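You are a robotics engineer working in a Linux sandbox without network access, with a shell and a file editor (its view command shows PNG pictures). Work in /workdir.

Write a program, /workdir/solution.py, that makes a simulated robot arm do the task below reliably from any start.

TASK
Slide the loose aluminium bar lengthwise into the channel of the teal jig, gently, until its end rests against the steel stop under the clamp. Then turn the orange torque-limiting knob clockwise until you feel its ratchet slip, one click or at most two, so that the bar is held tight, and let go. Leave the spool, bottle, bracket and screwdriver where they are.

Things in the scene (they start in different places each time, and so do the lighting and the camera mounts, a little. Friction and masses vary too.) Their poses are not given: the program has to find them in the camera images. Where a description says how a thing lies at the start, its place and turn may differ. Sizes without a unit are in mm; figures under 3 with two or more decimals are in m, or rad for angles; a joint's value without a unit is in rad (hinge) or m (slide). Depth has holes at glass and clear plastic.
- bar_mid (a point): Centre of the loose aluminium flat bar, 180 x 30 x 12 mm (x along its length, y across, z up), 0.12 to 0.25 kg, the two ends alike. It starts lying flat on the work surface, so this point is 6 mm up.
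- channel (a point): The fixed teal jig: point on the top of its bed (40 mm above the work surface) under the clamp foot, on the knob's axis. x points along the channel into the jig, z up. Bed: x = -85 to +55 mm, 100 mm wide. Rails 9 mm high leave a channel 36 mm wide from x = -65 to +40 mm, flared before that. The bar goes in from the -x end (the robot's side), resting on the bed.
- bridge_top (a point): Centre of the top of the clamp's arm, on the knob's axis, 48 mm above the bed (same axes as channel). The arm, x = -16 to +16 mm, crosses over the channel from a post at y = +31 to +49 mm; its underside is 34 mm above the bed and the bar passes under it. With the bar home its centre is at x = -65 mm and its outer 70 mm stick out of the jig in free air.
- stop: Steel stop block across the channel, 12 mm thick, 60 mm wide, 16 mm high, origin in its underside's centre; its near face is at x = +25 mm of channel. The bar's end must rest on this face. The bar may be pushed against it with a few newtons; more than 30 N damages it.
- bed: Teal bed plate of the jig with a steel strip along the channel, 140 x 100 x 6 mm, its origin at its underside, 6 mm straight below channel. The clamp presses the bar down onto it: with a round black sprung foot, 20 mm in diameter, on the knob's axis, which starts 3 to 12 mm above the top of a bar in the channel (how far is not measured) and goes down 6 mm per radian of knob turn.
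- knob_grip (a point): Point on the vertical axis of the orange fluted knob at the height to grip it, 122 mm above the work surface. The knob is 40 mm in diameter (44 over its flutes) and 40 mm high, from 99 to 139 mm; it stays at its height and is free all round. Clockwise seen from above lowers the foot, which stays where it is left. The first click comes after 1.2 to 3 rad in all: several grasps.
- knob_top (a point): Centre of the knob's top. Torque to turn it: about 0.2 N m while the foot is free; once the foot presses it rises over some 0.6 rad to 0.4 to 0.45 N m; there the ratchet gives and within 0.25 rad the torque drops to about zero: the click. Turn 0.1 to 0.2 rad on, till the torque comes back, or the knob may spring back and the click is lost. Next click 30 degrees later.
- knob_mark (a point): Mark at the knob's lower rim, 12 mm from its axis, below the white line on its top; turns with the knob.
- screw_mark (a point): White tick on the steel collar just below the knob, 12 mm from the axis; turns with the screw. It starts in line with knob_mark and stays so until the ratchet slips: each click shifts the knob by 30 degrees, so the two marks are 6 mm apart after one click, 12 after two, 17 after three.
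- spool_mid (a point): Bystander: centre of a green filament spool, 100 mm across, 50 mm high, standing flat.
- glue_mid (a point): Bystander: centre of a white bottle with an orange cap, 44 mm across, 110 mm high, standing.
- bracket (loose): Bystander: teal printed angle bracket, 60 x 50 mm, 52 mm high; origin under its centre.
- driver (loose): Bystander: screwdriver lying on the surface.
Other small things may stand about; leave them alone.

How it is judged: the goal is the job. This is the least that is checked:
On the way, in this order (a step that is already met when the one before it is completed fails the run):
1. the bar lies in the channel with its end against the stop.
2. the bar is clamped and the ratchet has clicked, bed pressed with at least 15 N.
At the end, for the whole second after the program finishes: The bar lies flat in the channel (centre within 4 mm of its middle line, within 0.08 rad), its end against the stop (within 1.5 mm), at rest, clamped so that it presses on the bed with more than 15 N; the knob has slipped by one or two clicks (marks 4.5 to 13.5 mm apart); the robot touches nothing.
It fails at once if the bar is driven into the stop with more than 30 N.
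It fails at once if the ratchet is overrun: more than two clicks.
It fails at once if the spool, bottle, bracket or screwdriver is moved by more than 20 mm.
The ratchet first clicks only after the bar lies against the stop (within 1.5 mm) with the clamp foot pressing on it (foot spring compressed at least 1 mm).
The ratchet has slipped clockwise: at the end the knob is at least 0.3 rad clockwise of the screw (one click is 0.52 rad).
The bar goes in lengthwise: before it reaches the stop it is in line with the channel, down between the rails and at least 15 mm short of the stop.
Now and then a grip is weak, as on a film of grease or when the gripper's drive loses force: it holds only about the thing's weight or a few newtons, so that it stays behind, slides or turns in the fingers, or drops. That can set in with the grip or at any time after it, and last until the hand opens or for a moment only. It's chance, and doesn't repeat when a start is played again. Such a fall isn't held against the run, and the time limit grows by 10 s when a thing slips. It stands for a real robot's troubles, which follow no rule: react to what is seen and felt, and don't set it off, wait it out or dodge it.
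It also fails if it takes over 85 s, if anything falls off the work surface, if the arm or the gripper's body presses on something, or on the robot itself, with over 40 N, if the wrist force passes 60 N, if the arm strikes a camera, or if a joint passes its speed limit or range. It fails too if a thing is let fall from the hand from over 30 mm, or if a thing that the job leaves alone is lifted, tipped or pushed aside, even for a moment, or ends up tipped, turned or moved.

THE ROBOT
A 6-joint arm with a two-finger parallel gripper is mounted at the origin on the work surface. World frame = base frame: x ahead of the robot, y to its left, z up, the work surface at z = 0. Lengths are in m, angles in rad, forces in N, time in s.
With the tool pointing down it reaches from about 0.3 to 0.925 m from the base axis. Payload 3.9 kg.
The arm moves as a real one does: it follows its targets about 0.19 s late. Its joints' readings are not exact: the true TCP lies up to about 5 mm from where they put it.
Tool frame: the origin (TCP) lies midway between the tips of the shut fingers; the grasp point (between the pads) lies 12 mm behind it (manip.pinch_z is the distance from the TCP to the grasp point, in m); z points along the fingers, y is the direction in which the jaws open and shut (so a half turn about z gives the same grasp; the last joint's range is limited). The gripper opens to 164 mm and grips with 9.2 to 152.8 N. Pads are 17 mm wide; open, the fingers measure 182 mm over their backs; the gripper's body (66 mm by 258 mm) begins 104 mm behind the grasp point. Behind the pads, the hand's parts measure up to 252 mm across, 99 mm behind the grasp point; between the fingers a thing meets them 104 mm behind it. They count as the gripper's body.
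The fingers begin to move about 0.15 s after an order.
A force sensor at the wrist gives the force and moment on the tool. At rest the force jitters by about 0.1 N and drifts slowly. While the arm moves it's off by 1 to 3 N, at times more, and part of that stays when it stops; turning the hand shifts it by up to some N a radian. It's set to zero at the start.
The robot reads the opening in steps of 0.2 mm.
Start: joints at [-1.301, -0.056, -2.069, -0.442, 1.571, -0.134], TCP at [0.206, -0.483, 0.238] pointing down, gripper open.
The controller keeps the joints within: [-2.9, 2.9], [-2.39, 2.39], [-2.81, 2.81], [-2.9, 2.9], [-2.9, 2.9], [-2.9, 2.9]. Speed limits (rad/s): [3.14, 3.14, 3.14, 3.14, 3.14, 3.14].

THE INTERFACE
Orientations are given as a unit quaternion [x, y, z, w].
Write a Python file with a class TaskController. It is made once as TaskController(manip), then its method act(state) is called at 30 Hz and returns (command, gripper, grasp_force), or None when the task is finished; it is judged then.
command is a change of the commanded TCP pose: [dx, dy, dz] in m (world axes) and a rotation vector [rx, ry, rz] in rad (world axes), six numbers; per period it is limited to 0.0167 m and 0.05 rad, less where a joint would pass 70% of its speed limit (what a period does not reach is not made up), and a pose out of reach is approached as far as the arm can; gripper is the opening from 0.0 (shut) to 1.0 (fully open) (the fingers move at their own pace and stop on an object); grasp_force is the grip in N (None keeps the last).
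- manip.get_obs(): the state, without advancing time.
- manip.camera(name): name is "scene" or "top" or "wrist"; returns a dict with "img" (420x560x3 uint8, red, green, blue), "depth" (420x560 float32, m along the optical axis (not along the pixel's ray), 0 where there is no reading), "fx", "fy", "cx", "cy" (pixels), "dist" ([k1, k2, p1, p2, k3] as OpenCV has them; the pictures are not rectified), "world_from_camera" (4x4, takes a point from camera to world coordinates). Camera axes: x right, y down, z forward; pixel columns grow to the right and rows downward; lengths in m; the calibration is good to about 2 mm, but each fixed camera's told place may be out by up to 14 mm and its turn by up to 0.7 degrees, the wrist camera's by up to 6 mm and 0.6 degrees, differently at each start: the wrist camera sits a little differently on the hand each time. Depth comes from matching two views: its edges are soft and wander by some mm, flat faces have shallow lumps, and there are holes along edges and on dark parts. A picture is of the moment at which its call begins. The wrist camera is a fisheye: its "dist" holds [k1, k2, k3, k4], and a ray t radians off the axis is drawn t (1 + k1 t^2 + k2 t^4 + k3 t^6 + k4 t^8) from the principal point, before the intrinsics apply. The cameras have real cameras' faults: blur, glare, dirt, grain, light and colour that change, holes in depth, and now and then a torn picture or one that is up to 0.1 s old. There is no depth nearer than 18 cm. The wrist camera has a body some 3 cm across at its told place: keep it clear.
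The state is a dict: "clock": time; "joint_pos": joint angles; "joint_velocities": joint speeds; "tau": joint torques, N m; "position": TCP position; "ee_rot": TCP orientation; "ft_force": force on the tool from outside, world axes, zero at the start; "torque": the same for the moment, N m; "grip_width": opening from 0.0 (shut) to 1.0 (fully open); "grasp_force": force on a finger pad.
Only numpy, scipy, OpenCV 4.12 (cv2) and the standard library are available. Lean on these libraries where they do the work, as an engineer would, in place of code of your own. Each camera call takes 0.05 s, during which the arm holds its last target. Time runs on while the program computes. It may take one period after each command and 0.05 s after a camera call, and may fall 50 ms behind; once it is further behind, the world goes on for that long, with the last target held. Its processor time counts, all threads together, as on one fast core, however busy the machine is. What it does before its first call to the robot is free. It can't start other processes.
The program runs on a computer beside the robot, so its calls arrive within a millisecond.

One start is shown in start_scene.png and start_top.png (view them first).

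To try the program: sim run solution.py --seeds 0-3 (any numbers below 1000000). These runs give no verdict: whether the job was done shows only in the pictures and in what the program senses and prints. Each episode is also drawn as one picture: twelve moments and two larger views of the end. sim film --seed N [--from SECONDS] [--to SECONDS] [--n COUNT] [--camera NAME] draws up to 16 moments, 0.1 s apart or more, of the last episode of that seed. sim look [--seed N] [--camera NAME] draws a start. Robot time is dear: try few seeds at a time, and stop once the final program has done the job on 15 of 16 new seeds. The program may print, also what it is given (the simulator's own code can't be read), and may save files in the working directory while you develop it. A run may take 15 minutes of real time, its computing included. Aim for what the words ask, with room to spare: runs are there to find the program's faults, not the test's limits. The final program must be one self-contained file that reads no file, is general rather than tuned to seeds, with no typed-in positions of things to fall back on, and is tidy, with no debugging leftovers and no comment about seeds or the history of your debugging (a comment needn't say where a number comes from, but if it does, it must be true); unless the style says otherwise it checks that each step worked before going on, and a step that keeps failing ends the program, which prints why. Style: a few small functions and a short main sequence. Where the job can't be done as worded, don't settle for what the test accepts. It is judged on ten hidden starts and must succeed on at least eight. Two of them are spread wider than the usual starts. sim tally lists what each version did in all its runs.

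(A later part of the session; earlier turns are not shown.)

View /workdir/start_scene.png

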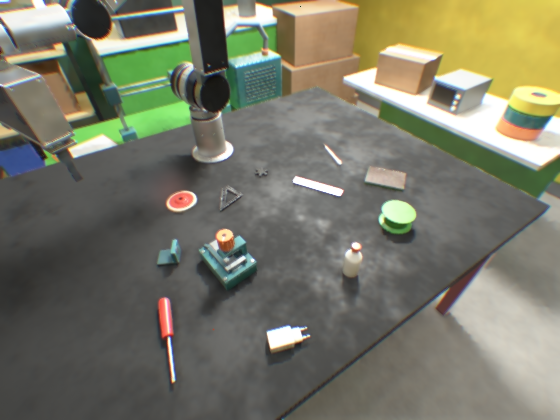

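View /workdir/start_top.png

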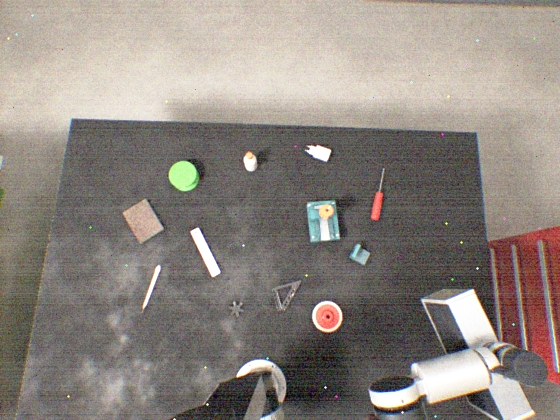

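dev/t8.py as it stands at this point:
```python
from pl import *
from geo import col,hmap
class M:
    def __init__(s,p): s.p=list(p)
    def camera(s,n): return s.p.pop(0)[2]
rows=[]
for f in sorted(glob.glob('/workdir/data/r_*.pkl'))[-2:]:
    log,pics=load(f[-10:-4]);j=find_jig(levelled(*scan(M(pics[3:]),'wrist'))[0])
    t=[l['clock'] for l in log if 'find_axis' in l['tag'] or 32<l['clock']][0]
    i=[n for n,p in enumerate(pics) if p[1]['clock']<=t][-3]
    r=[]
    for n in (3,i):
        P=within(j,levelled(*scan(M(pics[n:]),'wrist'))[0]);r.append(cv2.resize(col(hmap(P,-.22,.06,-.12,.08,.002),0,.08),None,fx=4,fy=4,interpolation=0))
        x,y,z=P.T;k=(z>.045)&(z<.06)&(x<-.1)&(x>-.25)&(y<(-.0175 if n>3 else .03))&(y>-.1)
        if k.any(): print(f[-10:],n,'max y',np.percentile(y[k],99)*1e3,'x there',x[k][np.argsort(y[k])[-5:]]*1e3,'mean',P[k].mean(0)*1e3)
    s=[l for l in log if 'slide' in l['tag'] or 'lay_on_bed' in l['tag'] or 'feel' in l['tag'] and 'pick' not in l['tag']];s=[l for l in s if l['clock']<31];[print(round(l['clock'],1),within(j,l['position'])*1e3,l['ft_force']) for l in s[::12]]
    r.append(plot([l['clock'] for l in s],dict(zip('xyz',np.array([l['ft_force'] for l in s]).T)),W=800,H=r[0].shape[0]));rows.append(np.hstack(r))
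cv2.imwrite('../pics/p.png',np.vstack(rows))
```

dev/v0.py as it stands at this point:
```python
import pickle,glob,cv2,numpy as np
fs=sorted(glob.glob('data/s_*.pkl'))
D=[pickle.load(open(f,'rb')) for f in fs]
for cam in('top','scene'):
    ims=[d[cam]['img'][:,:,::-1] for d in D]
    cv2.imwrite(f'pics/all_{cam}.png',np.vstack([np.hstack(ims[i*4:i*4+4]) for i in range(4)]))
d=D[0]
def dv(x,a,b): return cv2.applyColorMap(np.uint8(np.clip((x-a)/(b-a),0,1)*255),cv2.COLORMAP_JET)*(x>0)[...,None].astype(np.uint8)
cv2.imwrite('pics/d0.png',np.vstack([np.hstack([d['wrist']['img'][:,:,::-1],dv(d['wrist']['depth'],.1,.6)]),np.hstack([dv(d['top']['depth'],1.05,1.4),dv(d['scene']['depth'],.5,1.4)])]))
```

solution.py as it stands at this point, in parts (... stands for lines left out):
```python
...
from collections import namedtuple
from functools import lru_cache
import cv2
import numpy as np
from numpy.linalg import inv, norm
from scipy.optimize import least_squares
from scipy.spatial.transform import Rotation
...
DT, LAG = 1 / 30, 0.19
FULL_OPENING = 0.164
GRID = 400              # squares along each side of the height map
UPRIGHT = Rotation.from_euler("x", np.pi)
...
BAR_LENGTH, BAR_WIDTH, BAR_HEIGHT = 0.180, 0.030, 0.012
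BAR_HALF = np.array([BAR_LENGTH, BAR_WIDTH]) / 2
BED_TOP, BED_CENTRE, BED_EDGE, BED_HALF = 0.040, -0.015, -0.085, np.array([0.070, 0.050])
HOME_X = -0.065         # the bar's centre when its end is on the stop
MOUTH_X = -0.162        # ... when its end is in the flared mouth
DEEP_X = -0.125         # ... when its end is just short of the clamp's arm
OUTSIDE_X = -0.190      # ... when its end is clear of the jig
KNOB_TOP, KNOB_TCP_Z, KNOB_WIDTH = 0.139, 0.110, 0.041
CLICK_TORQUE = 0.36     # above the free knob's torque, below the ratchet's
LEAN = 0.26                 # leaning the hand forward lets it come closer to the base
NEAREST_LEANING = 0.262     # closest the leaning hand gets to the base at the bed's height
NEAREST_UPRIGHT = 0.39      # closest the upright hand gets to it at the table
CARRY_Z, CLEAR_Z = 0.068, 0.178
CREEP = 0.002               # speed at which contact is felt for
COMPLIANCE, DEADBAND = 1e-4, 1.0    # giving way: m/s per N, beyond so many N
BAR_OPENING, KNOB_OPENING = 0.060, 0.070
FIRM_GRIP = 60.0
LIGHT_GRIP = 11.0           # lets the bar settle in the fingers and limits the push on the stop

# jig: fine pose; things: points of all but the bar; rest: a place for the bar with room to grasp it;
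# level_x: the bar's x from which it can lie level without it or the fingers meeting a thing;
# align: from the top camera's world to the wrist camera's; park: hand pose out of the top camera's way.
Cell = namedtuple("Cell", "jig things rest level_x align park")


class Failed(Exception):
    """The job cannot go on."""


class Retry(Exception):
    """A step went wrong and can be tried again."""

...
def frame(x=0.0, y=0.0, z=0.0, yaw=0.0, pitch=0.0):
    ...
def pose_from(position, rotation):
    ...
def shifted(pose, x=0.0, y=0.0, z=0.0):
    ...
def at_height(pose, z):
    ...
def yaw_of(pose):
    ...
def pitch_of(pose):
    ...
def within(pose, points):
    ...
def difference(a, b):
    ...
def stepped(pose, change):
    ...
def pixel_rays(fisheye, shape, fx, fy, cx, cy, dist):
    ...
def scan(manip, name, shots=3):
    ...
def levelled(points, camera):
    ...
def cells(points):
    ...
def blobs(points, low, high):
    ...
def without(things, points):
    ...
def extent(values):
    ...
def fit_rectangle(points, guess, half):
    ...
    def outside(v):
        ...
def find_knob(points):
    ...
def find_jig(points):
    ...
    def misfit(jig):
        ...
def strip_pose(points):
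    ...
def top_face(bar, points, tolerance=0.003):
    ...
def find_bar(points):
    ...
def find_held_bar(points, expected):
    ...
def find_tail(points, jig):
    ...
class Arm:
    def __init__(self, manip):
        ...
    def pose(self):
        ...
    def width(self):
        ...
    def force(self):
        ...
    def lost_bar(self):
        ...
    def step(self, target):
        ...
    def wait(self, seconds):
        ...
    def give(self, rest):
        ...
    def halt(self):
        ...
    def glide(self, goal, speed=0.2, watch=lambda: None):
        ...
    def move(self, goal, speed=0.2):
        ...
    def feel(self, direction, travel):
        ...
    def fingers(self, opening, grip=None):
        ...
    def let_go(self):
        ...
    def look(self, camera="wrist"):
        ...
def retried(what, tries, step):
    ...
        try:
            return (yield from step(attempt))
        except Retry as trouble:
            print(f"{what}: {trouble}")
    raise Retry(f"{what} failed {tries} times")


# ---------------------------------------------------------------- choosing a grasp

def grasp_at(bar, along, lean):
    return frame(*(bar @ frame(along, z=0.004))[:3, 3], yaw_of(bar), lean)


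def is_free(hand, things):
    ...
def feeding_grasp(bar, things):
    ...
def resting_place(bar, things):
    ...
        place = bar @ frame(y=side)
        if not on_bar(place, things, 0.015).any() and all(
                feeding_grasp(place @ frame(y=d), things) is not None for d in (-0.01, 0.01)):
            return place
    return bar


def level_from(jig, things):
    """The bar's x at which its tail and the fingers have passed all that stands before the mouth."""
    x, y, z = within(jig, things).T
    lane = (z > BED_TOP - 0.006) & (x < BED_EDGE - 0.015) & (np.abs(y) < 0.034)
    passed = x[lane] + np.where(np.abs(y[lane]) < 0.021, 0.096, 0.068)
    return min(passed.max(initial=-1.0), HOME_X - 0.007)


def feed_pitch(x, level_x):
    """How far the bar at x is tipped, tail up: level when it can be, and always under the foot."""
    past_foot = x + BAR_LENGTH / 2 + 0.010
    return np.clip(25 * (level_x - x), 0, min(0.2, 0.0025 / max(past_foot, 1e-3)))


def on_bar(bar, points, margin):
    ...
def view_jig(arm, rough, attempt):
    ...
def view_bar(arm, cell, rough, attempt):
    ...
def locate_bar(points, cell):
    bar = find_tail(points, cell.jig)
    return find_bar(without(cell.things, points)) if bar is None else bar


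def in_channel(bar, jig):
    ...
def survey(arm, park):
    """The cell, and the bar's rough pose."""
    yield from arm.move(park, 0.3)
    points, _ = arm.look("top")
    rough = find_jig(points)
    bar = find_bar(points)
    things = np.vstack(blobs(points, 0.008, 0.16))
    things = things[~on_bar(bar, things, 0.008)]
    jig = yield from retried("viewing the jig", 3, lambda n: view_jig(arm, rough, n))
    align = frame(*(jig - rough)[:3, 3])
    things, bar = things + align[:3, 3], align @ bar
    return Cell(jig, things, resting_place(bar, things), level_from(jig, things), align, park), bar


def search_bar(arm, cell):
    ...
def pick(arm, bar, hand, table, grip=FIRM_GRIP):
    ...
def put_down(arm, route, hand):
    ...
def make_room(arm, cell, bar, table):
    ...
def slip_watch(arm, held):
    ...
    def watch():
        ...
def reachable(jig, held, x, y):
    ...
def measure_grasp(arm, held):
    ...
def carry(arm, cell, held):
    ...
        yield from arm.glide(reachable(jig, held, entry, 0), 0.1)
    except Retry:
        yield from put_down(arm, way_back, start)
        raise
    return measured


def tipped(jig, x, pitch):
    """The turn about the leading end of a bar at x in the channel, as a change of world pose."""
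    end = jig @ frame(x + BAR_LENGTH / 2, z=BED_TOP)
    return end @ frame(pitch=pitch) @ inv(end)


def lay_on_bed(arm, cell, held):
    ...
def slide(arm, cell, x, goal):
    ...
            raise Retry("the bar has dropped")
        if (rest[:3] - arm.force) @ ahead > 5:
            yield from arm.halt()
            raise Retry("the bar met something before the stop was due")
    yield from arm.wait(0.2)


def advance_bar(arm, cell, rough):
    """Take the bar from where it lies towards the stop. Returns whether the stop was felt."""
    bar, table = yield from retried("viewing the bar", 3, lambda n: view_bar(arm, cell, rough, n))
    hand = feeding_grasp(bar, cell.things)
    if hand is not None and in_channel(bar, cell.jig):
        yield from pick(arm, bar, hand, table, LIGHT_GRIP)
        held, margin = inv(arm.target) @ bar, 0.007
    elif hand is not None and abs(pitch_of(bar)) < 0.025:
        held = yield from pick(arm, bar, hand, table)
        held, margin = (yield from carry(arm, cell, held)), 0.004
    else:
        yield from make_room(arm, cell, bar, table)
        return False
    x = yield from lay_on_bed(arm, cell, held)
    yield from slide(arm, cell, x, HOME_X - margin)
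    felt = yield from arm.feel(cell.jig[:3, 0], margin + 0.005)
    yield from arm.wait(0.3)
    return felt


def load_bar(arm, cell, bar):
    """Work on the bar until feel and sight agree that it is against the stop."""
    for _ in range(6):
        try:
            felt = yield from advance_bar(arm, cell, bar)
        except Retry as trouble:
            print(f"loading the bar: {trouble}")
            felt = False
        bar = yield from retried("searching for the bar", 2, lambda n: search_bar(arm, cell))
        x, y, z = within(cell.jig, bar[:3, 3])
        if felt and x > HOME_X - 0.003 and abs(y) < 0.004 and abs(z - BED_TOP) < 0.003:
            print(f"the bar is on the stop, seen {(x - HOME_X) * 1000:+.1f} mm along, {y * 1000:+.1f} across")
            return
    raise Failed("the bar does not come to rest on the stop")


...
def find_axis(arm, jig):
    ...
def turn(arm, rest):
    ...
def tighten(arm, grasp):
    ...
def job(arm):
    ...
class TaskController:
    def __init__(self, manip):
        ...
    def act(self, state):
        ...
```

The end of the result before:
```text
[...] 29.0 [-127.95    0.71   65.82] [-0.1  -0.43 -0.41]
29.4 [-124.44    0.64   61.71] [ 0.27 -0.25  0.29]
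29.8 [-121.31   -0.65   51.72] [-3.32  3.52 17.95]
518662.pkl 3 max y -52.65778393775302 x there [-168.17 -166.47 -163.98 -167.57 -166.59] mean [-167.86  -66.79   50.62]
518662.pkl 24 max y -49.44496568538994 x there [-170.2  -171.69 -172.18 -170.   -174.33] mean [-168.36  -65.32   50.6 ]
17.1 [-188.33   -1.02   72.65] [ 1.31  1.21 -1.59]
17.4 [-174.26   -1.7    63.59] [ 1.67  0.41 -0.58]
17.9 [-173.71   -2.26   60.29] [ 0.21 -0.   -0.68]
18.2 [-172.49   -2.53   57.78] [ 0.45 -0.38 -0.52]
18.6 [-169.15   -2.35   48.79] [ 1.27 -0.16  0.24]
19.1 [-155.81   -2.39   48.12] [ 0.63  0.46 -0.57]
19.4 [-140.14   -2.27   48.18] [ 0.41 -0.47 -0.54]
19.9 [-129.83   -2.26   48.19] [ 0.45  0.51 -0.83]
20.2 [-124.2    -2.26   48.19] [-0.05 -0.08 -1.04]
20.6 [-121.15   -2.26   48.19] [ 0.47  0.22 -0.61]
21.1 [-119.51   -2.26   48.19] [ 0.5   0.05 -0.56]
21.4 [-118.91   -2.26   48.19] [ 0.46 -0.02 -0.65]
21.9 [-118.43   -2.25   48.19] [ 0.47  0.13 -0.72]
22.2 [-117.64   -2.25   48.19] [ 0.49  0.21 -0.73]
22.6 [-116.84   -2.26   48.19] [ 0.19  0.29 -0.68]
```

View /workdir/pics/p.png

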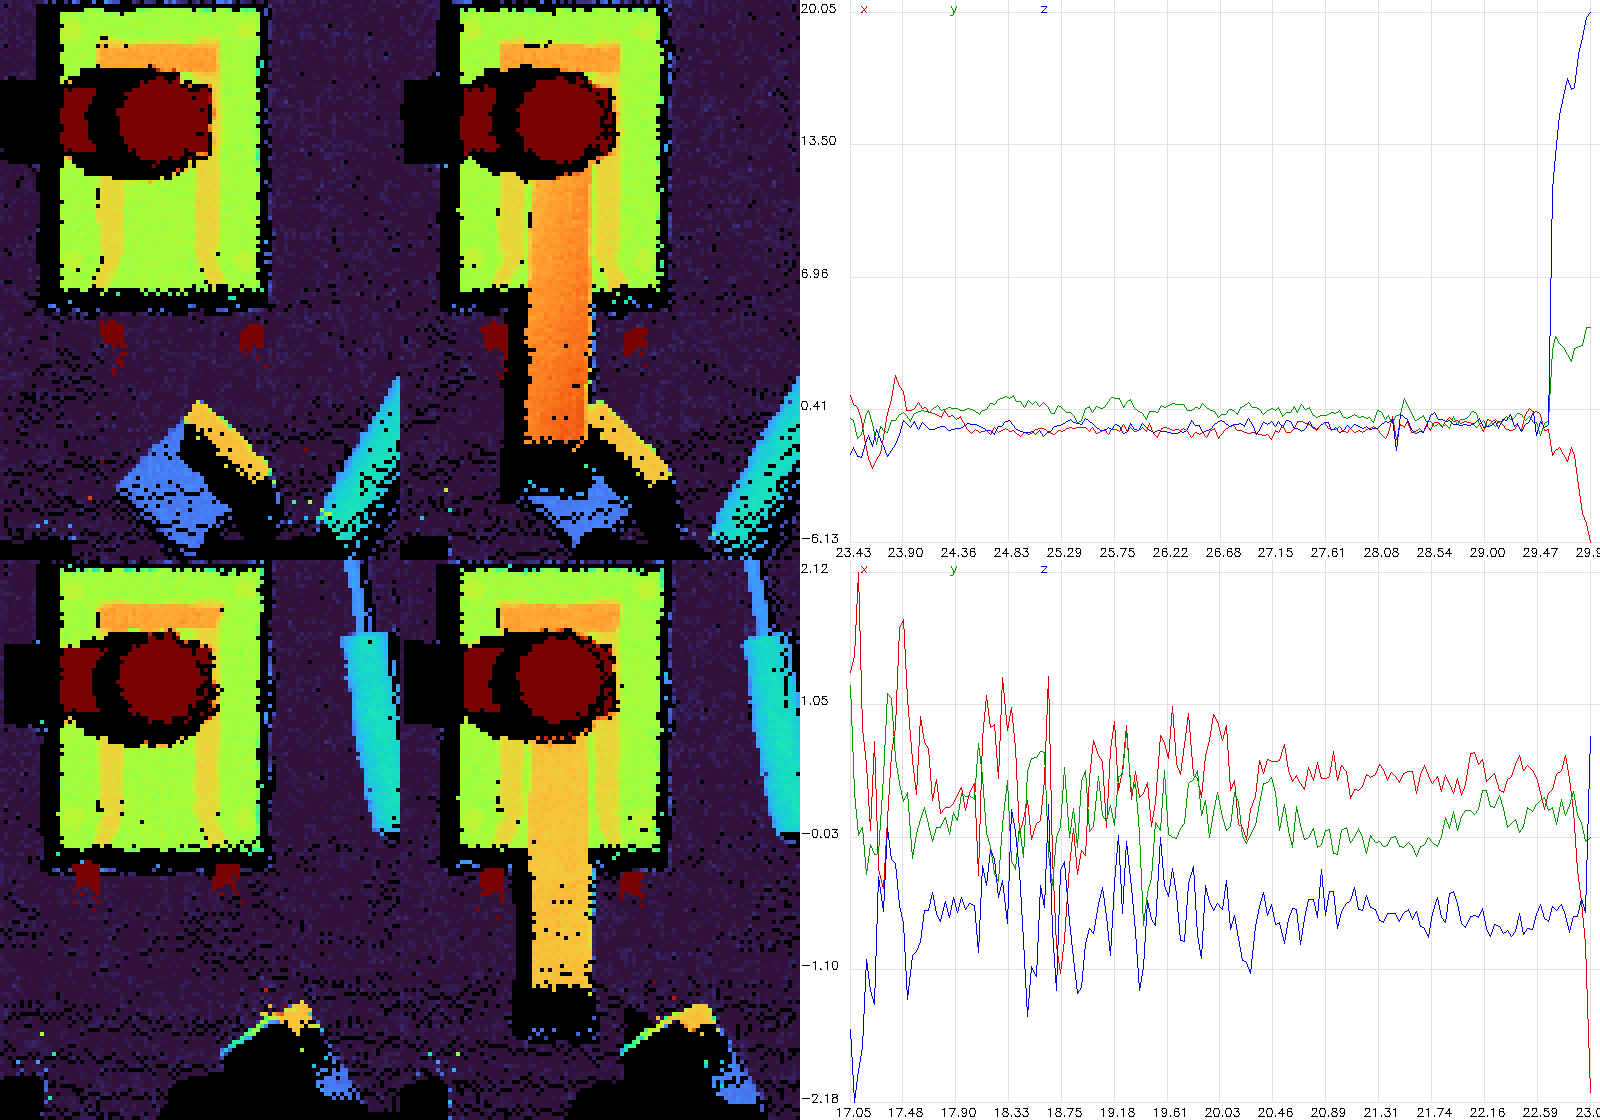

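```bash
cd /workdir; python3 - <<'E'
s=open('solution.py').read()
def rep(a,b):
    global s
    assert s.count(a)==1,a
    s=s.replace(a,b)
a=s.index("# jig: fine pose");b=s.index("class Failed")
s=s[:a]+'''Cell = namedtuple("Cell", [
    "jig",          # the jig's fine pose
    "things",       # points of all things but the bar
    "rest",         # a place for the bar with room to grasp it
    "lane",         # the frame along whose x the bar is fed
    "level_x",      # the bar's x from which it can lie level
    "align",        # from the top camera's world to the wrist camera's
    "park",         # a hand pose out of the top camera's way
])


'''+s[b:]
a=s.index("def level_from");b=s.index("def feed_pitch")
s=s[:a]+'''def plan_feed(jig, things):
    """The lane, and the x at which the bar's tail and the fingers are past all things before the mouth.

    The lane is the channel's middle, unless the channel's play is needed to miss a thing.
    """
    x, y, z = within(jig, things).T
    in_way = (z > BED_TOP - 0.006) & (x < BED_EDGE - 0.015) & (np.abs(y) < 0.034)
    x, y = x[in_way], y[in_way]
    passed = x + np.where(np.abs(y) < 0.021, 0.096, 0.068)
    beside_home = y[passed > HOME_X]
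    if np.sum(np.abs(y[x > HOME_X - BAR_LENGTH / 2]) < 0.008) > 2:
        raise Failed("a thing that must be left alone stands where the bar has to lie")
    away = -np.sign(beside_home.sum())
    lane = jig @ frame(HOME_X, 0.002 * away, yaw=-0.03 * away) @ frame(-HOME_X)
    return lane, min(passed.max(initial=-1.0), HOME_X - 0.007)


'''+s[b:]
rep("level_from(jig, things), align","*plan_feed(jig, things), align")
a=s.index("def tipped");b=s.index("def advance_bar")
s=s[:a]+s[a:b].replace("cell.jig","cell.lane").replace("tipped(jig,","tipped(lane,").replace("end = jig @","end = lane @")+s[b:]
rep("arm.feel(cell.jig[:3, 0]","arm.feel(cell.lane[:3, 0]")
rep("and abs(y) < 0.004 and abs(z - BED_TOP)","and abs(y) < 0.006 and abs(z - BED_TOP)")
rep("# ---------------------------------------------------------------- choosing a grasp","# ---------------------------------------------------------------- planning")
open('solution.py','w').write(s)
E
sim run dev/wrap.py --seeds 1001; cd dev; sed -i 's/\[-2:\]:/[-1:]:/; s/or 32<l/or 52<l/; s/<31\]/<51]/' t8.py; python3 t8.py; cd ..;  sim film --seed 1001 --from 0 --to 46 --n 4 --camera scene;  python3 -c "
import cv2,glob,numpy as np,os
d=cv2.imread(sorted(glob.glob('pics/part_*_1001.png'),key=os.path.getmtime)[-1])
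def t(a,box):
    H,W=a.shape[:2];nx=2; ny=2;h,w=H//ny,W//nx
    return np.hstack([cv2.resize(a[j*h+int(box[0]*h):j*h+int(box[1]*h),i*w+int(box[2]*w):i*w+int(box[3]*w)],(400,400),interpolation=cv2.INTER_CUBIC) for j in range(ny) for i in range(nx)])
cv2.imwrite('pics/p.png',np.vstack([cv2.imread('pics/p.png'),t(d,(.45,.8,.18,.44))]))"
```

View /workdir/pics/p.png

```text
seed 1001: ran (43.53 s, 0.05 s of it while the program computed)
  peaks (forces smoothed over 0.04 s; joint_speed as a share of its limit): {'wrist_N': 12.89, 'joint_speed': 0.43}
  printed:
    /workdir/data/r_1799220632796.pkl
    28.9 the bar is on the stop, seen -1.5 mm along, -2.4 across
    40.8 turning the knob: click
seed 1001 drawn, picture: /workdir/pics/film_175_1001.png
1 run
632796.pkl 3 max y -14.311406879492468 x there [-147.72 -148.4  -150.24 -148.65 -149.52] mean [-160.34  -33.51   51.35]
632796.pkl 24 max y -18.00236755143328 x there [-145.35 -146.41 -148.21 -150.25 -152.53] mean [-160.54  -33.89   51.26]
17.7 [-188.31   -0.71   72.52] [ 0.07 -0.09 -1.94]
18.1 [-171.06    4.9    74.29] [ 0.29  1.01 -0.31]
18.5 [-170.29    6.54   75.88] [ 0.12  0.31 -0.57]
18.9 [-169.52    6.38   75.91] [-0.87  0.32 -0.19]
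19.3 [-165.59    6.24   75.94] [-0.75  0.82 -0.62]
19.7 [-161.53    6.19   75.92] [-1.    0.35  0.28]
20.1 [-157.52    6.11   75.92] [-0.75  0.94 -0.1 ]
20.5 [-153.52    5.99   75.92] [-0.73  1.06 -0.25]
20.9 [-149.52    5.87   75.92] [-0.77  0.71 -0.22]
21.3 [-145.52    5.78   75.92] [-1.19  1.42 -0.45]
21.7 [-141.53    5.66   75.93] [-0.76  1.75 -0.68]
22.1 [-137.52    5.56   75.93] [-1.1   1.56 -0.48]
22.5 [-133.6     5.54   75.76] [-1.13  1.25 -0.89]
22.9 [-130.7     5.53   69.91] [-1.22  1.22 -0.59]
23.3 [-127.78    5.37   65.72] [-0.85  1.77 -0.17]
23.7 [-124.35    5.26   61.34] [-1.32  1.5  -0.91]
24.1 [-122.3     5.19   49.76] [-0.95  1.82 -0.69]
24.5 [-120.48    5.14   48.42] [-0.5   1.51 -0.68]
24.9 [-119.11    5.02   48.23] [-0.95  1.81 -0.83]
25.3 [-118.68    5.11   48.29] [-1.    1.69 -0.78]
25.7 [-117.93    5.11   48.29] [-1.03  1.6  -0.91]
26.1 [-117.13    5.1    48.28] [-0.94  1.51 -0.95]
26.5 [-116.33    5.08   48.28] [-1.14  1.54 -0.93]
26.9 [-115.84    5.13   48.11] [-3.88  1.01 -0.64]
picture: /workdir/pics/part_13_1001.png
```

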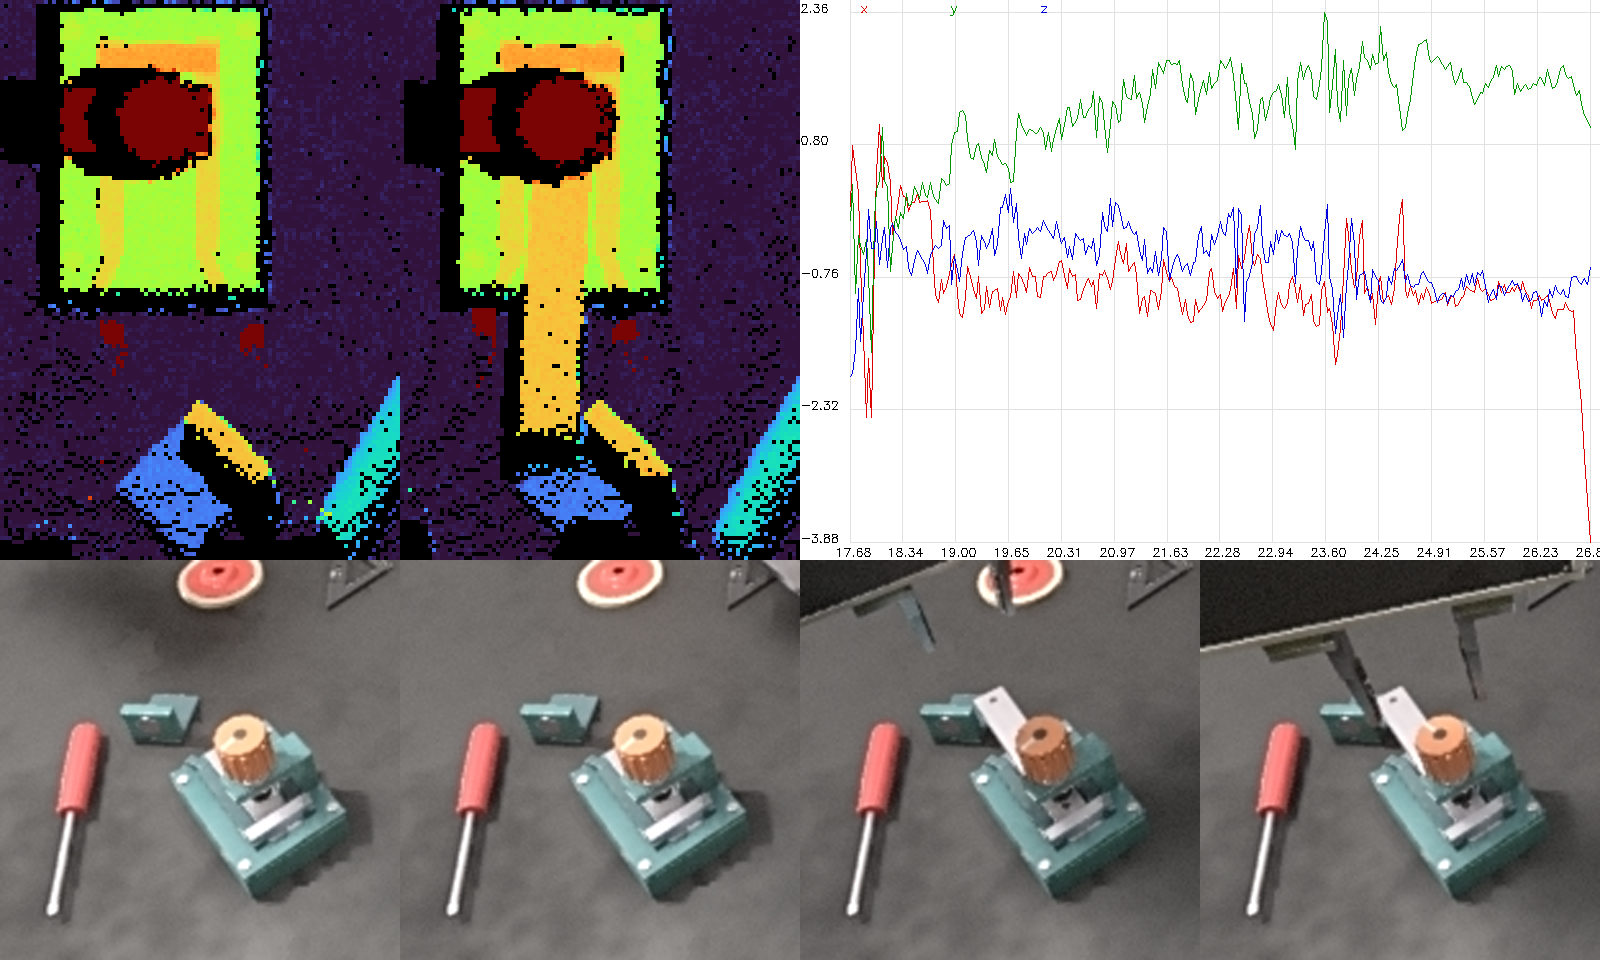

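```bash
cd /workdir; python3 - <<'E'
s=open('solution.py').read()
a='''    bar = find_tail(points, cell.jig)
    return find_bar(without(cell.things, points)) if bar is None else bar'''
assert a in s
s=s.replace(a,'''    points = without(cell.things, points)
    bar = find_tail(points, cell.jig)
    return find_bar(points) if bar is None else bar''')
s=s.replace("and abs(y) < 0.006 and abs(z - BED_TOP)","and abs(y) < 0.007 and abs(z - BED_TOP)")
open('solution.py','w').write(s)
E
python3 - <<'E'
import pickle,glob,collections
from solution import *
class M:
    def __init__(s,d): s.d=d
    def camera(s,n): return s.d[n]
r=[]
for f in sorted(glob.glob('data/s_*.pkl')):
    P,_=levelled(*scan(M(pickle.load(open(f,'rb'))),'top'));j=find_jig(P);b=find_bar(P);T=np.vstack(blobs(P,.008,.16));r.append(plan_feed(j,T[~on_bar(b,T,.008)])[1])
print(collections.Counter(np.round(r,3)))
E
python3 -m pyflakes solution.py 2>&1 | head; awk 'length>110' solution.py | wc -l; wc -l solution.py; md5sum solution.py
sim run solution.py --seeds 2000-2007 | grep -v -e drawn -e printed:; sim run solution.py --seeds 2008-2015 | grep -v -e drawn -e printed:
```

```text
Counter({np.float64(-1.0): 40})
0
772 solution.py
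dee3616397e4936149656d0f18f1cdf8  solution.py
seed 2000: ran (44.86 s, 0.06 s of it while the program computed)
  peaks (forces smoothed over 0.04 s; joint_speed as a share of its limit): {'wrist_N': 11.27, 'joint_speed': 0.41}
    loading the bar: the bar has dropped
    the bar is on the stop, seen +0.9 mm along, -0.2 across
    turning the knob: click
seed 2001: ran (40.1 s, 0.05 s of it while the program computed)
  peaks (forces smoothed over 0.04 s; joint_speed as a share of its limit): {'wrist_N': 10.36, 'joint_speed': 0.41}
    the bar is on the stop, seen +0.0 mm along, -0.1 across
    turning the knob: click
seed 2002: ran (38.18 s, 0.06 s of it while the program computed)
  peaks (forces smoothed over 0.04 s; joint_speed as a share of its limit): {'wrist_N': 12.67, 'joint_speed': 0.43}
    the bar is on the stop, seen +2.3 mm along, -0.6 across
    turning the knob: click
seed 2003: ran (41.41 s, 0.06 s of it while the program computed)
  peaks (forces smoothed over 0.04 s; joint_speed as a share of its limit): {'wrist_N': 11.43, 'joint_speed': 0.52}
    the bar is on the stop, seen +1.1 mm along, -0.6 across
    turning the knob: click
seed 2004: ran (42.11 s, 0.07 s of it while the program computed)
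  peaks (forces smoothed over 0.04 s; joint_speed as a share of its limit): {'wrist_N': 12.64, 'joint_speed': 0.4}
    the bar is on the stop, seen +0.8 mm along, -0.1 across
    turning the knob: click
seed 2005: ran (41.1 s, 0.05 s of it while the program computed)
  peaks (forces smoothed over 0.04 s; joint_speed as a share of its limit): {'wrist_N': 12.56, 'joint_speed': 0.4}
    the bar is on the stop, seen +2.2 mm along, +0.1 across
    turning the knob: click
seed 2006: ran (38.83 s)
  peaks (forces smoothed over 0.04 s; joint_speed as a share of its limit): {'wrist_N': 11.27, 'joint_speed': 0.4}
    the bar is on the stop, seen +1.7 mm along, -0.9 across
    turning the knob: click
seed 2007: ran (39.62 s, 0.05 s of it while the program computed)
  peaks (forces smoothed over 0.04 s; joint_speed as a share of its limit): {'wrist_N': 11.4, 'joint_speed': 0.4}
    the bar is on the stop, seen +0.9 mm along, +0.3 across
    turning the knob: click
8 run
seed 2008: ran (38.98 s, 0.06 s of it while the program computed)
  peaks (forces smoothed over 0.04 s; joint_speed as a share of its limit): {'wrist_N': 12.16, 'joint_speed': 0.4}
    the bar is on the stop, seen +1.9 mm along, -0.7 across
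    turning the knob: click
seed 2009: ran (49.98 s, 0.07 s of it while the program computed)
  peaks (forces smoothed over 0.04 s; joint_speed as a share of its limit): {'wrist_N': 11.35, 'joint_speed': 0.4}
    loading the bar: the bar has slipped in the fingers
    the bar is on the stop, seen +0.9 mm along, +0.2 across
    turning the knob: click
seed 2010: ran (47.94 s, 0.07 s of it while the program computed)
  peaks (forces smoothed over 0.04 s; joint_speed as a share of its limit): {'wrist_N': 13.3, 'joint_speed': 0.4}
    loading the bar: the bar met something before the stop was due
    the bar is on the stop, seen +2.0 mm along, -0.6 across
    turning the knob: click
seed 2011: ran (41.87 s, 0.07 s of it while the program computed)
  peaks (forces smoothed over 0.04 s; joint_speed as a share of its limit): {'wrist_N': 16.0, 'joint_speed': 0.4}
    the bar is on the stop, seen +2.5 mm along, -0.1 across
    turning the knob: click
seed 2012: ran (46.87 s)
  peaks (forces smoothed over 0.04 s; joint_speed as a share of its limit): {'wrist_N': 12.57, 'joint_speed': 0.4}
    loading the bar: the bar has dropped
    the bar is on the stop, seen +2.1 mm along, -0.4 across
    turning the knob: click
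seed 2013: ran (43.37 s, 0.07 s of it while the program computed)
  peaks (forces smoothed over 0.04 s; joint_speed as a share of its limit): {'wrist_N': 11.97, 'joint_speed': 0.4}
    the bar is on the stop, seen +0.9 mm along, +0.1 across
    turning the knob: click
seed 2014: ran (40.05 s, 0.05 s of it while the program computed)
  peaks (forces smoothed over 0.04 s; joint_speed as a share of its limit): {'wrist_N': 12.31, 'joint_speed': 0.4}
    the bar is on the stop, seen +1.8 mm along, +0.1 across
    turning the knob: click
seed 2015: ran (41.36 s, 0.06 s of it while the program computed)
  peaks (forces smoothed over 0.04 s; joint_speed as a share of its limit): {'wrist_N': 11.11, 'joint_speed': 0.4}
    the bar is on the stop, seen +0.3 mm along, -0.5 across
    turning the knob: click
8 run
```

```bash
cd /workdir; sim film --seed 2010 --from 15 --to 30 --n 16 --camera wrist; python3 -c "
import cv2,glob,numpy as np
T=[]
for s in range(2000,2016):
    a=cv2.imread(glob.glob('pics/film_*_%d.png'%s)[0]);f,l=a[65:215,50:250],a[450+65:450+215,950:1150]
    g=lambda x:cv2.cvtColor(x,6)
    o=np.dstack([g(f),g(f),g(l)]);o=cv2.resize(o,None,fx=2.5,fy=2.5,interpolation=cv2.INTER_CUBIC);cv2.putText(o,str(s),(5,365),0,.7,(0,255,255),2);T.append(o)
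cv2.imwrite('pics/p.png',np.vstack([np.hstack(T[i:i+4]) for i in range(0,16,4)]))"; cp $(ls -t pics/part_*_2010.png|head -1) pics/q.png; sim tally | tail -8
```

View /workdir/pics/p.png

View /workdir/pics/q.png

```text
picture: /workdir/pics/part_14_2010.png
version 11, dev/reach.py: 1 runs, on seeds 2; peak wrist force 2 N, highest fall 0 mm, largest shift of a thing to be left alone 0 mm
version 12, dev/marks.py: 3 runs, on seeds 40-42; peak wrist force 14 N, highest fall 0 mm, largest shift of a thing to be left alone 0 mm
version 13, dev/line.py: 3 runs, on seeds 43-45; peak wrist force 12 N, highest fall 0 mm, largest shift of a thing to be left alone 0 mm
version 14, solution.py: 16 runs, on seeds 1000-1015; peak wrist force 60 N, highest fall 11 mm, largest shift of a thing to be left alone 16 mm
version 15, dev/iE.py: 1 runs, on seeds 1002; peak wrist force 12 N, highest fall 30 mm, largest shift of a thing to be left alone 0 mm
version 16, dev/iF.py: 1 runs, on seeds 1; peak wrist force 5 N, highest fall 0 mm, largest shift of a thing to be left alone 0 mm
version 17, dev/cor.py: 80 runs, on seeds 1000-1079; peak wrist force 0 N, highest fall 0 mm, largest shift of a thing to be left alone 0 mm
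version 18, solution.py as it stands: 16 runs, on seeds 2000-2015; peak wrist force 16 N, highest fall 0 mm, largest shift of a thing to be left alone 0 mm
```

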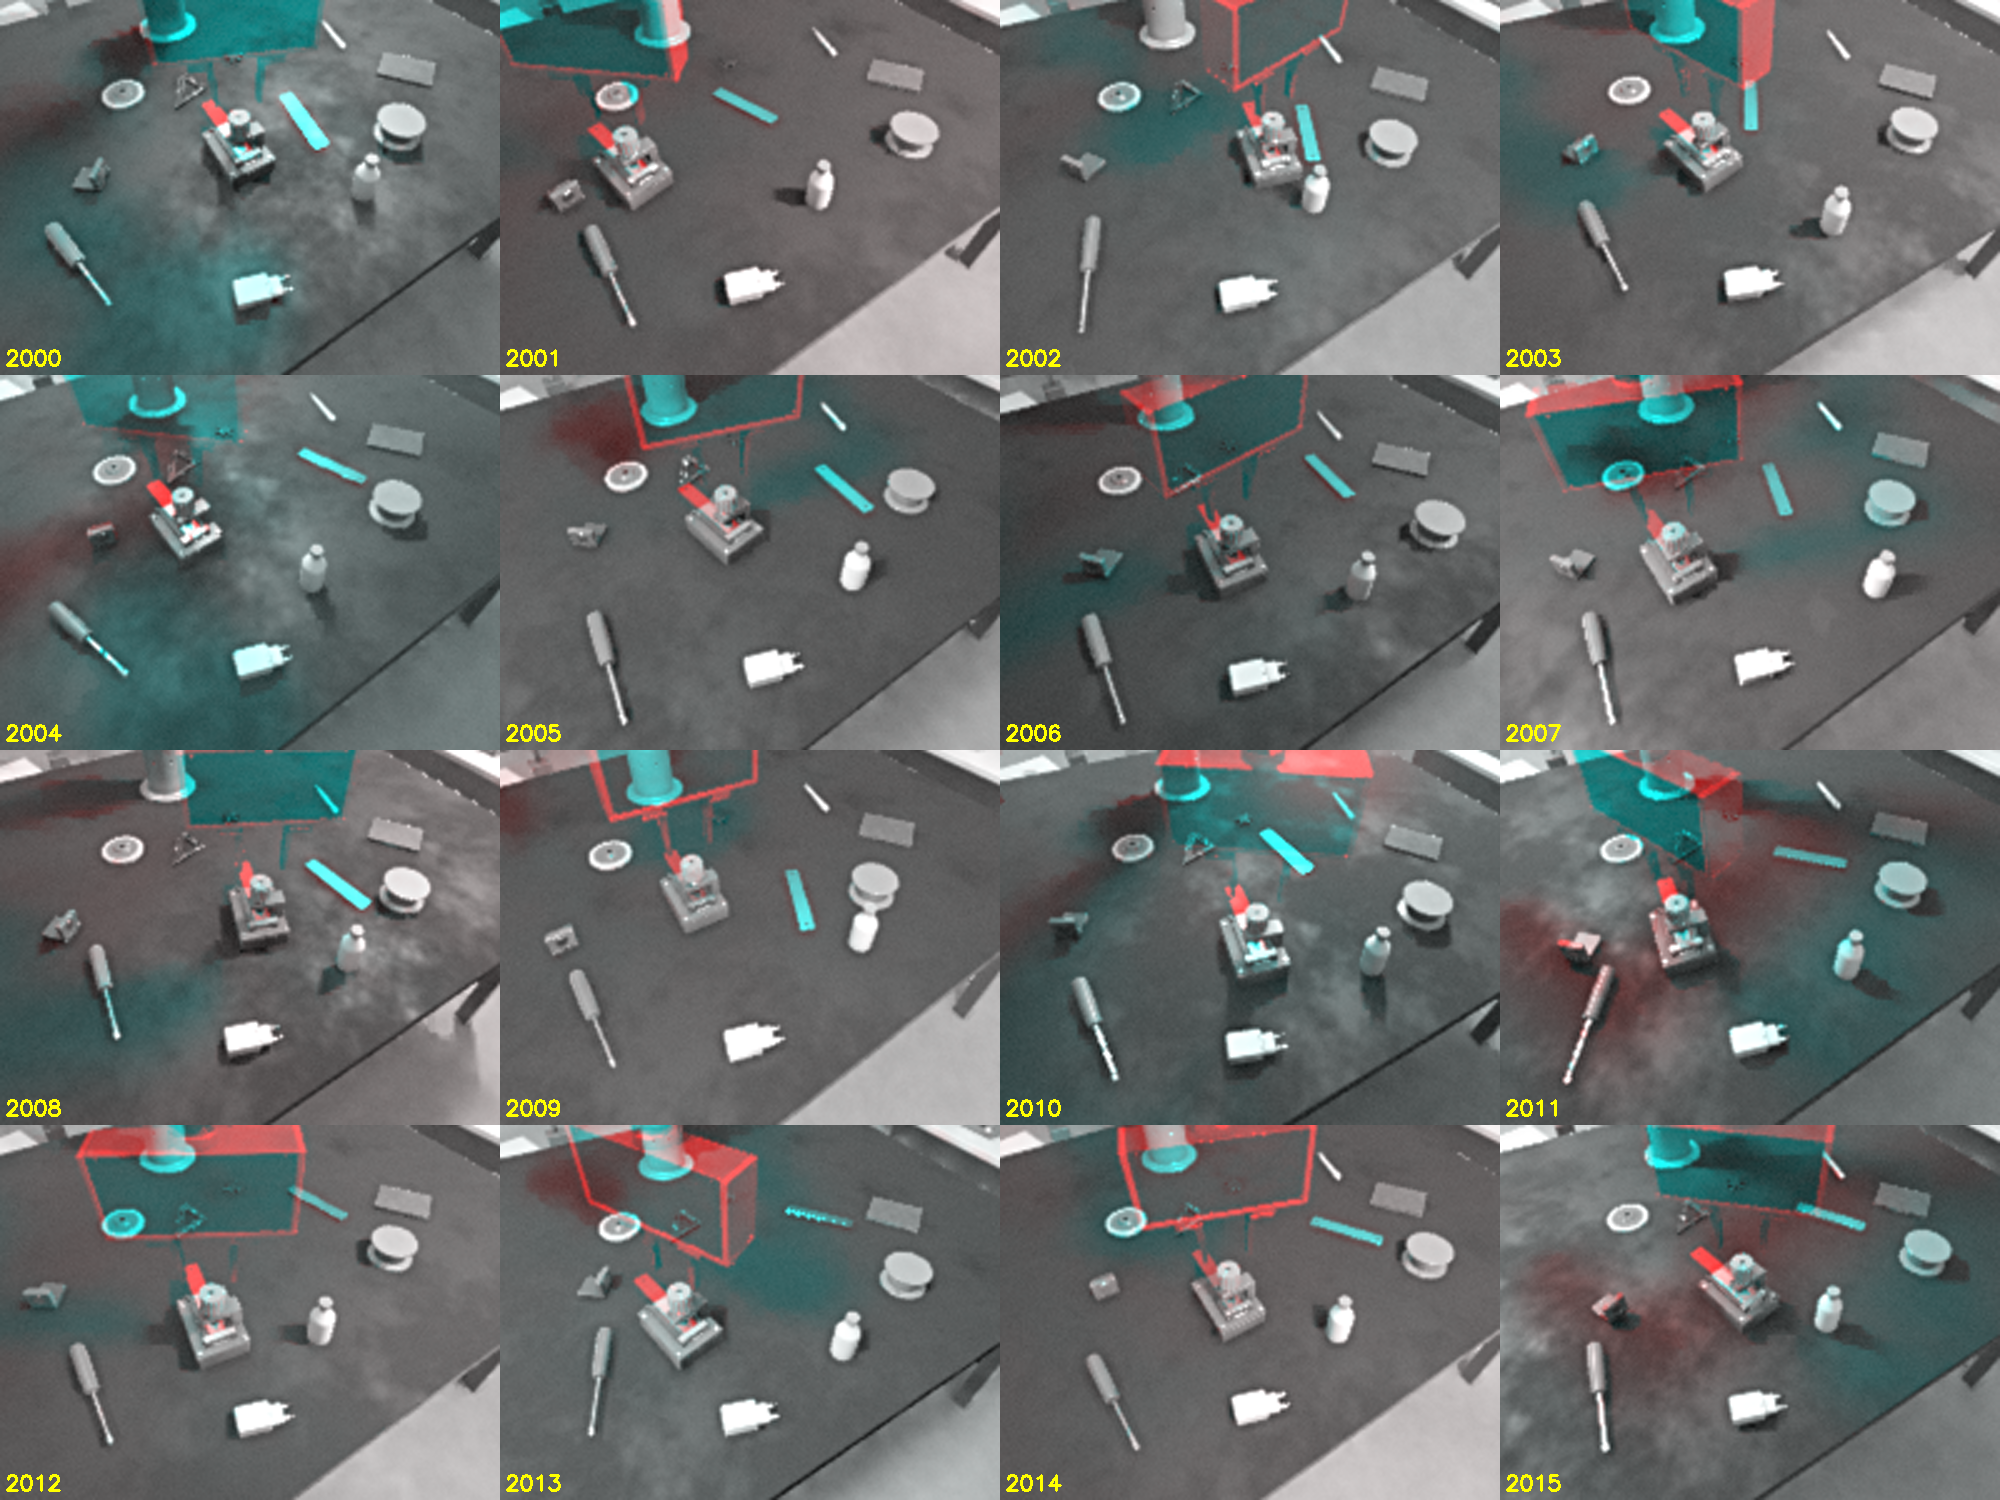

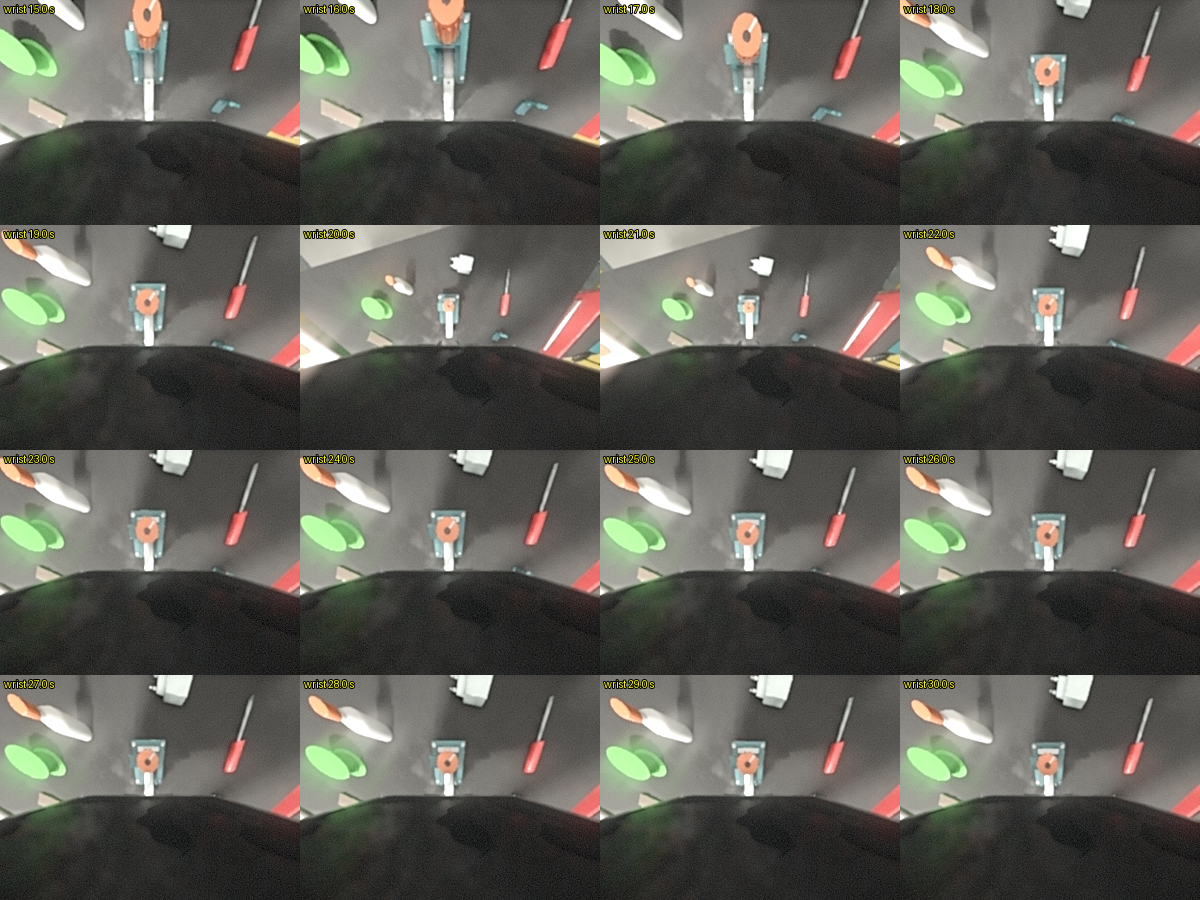

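```bash
cd /workdir; rm -rf data __pycache__; md5sum solution.py; grep -n -i -E "seed|debug|open\(|pickle" solution.py; sim tally | cut -c1-190 | head -12
```

```text
dee3616397e4936149656d0f18f1cdf8  solution.py
versions 1-6: 64 runs
version 7, dev/iC.py: 2 runs, on seeds 18; peak wrist force 11 N, highest fall 0 mm, largest shift of a thing to be left alone 0 mm
version 8, dev/iA.py: 1 runs, on seeds 16; peak wrist force 19 N, highest fall 43 mm, largest shift of a thing to be left alone 0 mm
version 9, dev/iB.py: 2 runs, on seeds 17; peak wrist force 12 N, highest fall 5 mm, largest shift of a thing to be left alone 0 mm
version 10, dev/iA.py: 1 runs, on seeds 28; peak wrist force 21 N, highest fall 43 mm, largest shift of a thing to be left alone 0 mm
version 11, dev/reach.py: 1 runs, on seeds 2; peak wrist force 2 N, highest fall 0 mm, largest shift of a thing to be left alone 0 mm
version 12, dev/marks.py: 3 runs, on seeds 40-42; peak wrist force 14 N, highest fall 0 mm, largest shift of a thing to be left alone 0 mm
version 13, dev/line.py: 3 runs, on seeds 43-45; peak wrist force 12 N, highest fall 0 mm, largest shift of a thing to be left alone 0 mm
version 14, solution.py: 16 runs, on seeds 1000-1015; peak wrist force 60 N, highest fall 11 mm, largest shift of a thing to be left alone 16 mm
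version 15, dev/iE.py: 1 runs, on seeds 1002; peak wrist force 12 N, highest fall 30 mm, largest shift of a thing to be left alone 0 mm
version 16, dev/iF.py: 1 runs, on seeds 1; peak wrist force 5 N, highest fall 0 mm, largest shift of a thing to be left alone 0 mm
version 17, dev/cor.py: 80 runs, on seeds 1000-1079; peak wrist force 0 N, highest fall 0 mm, largest shift of a thing to be left alone 0 mm
```

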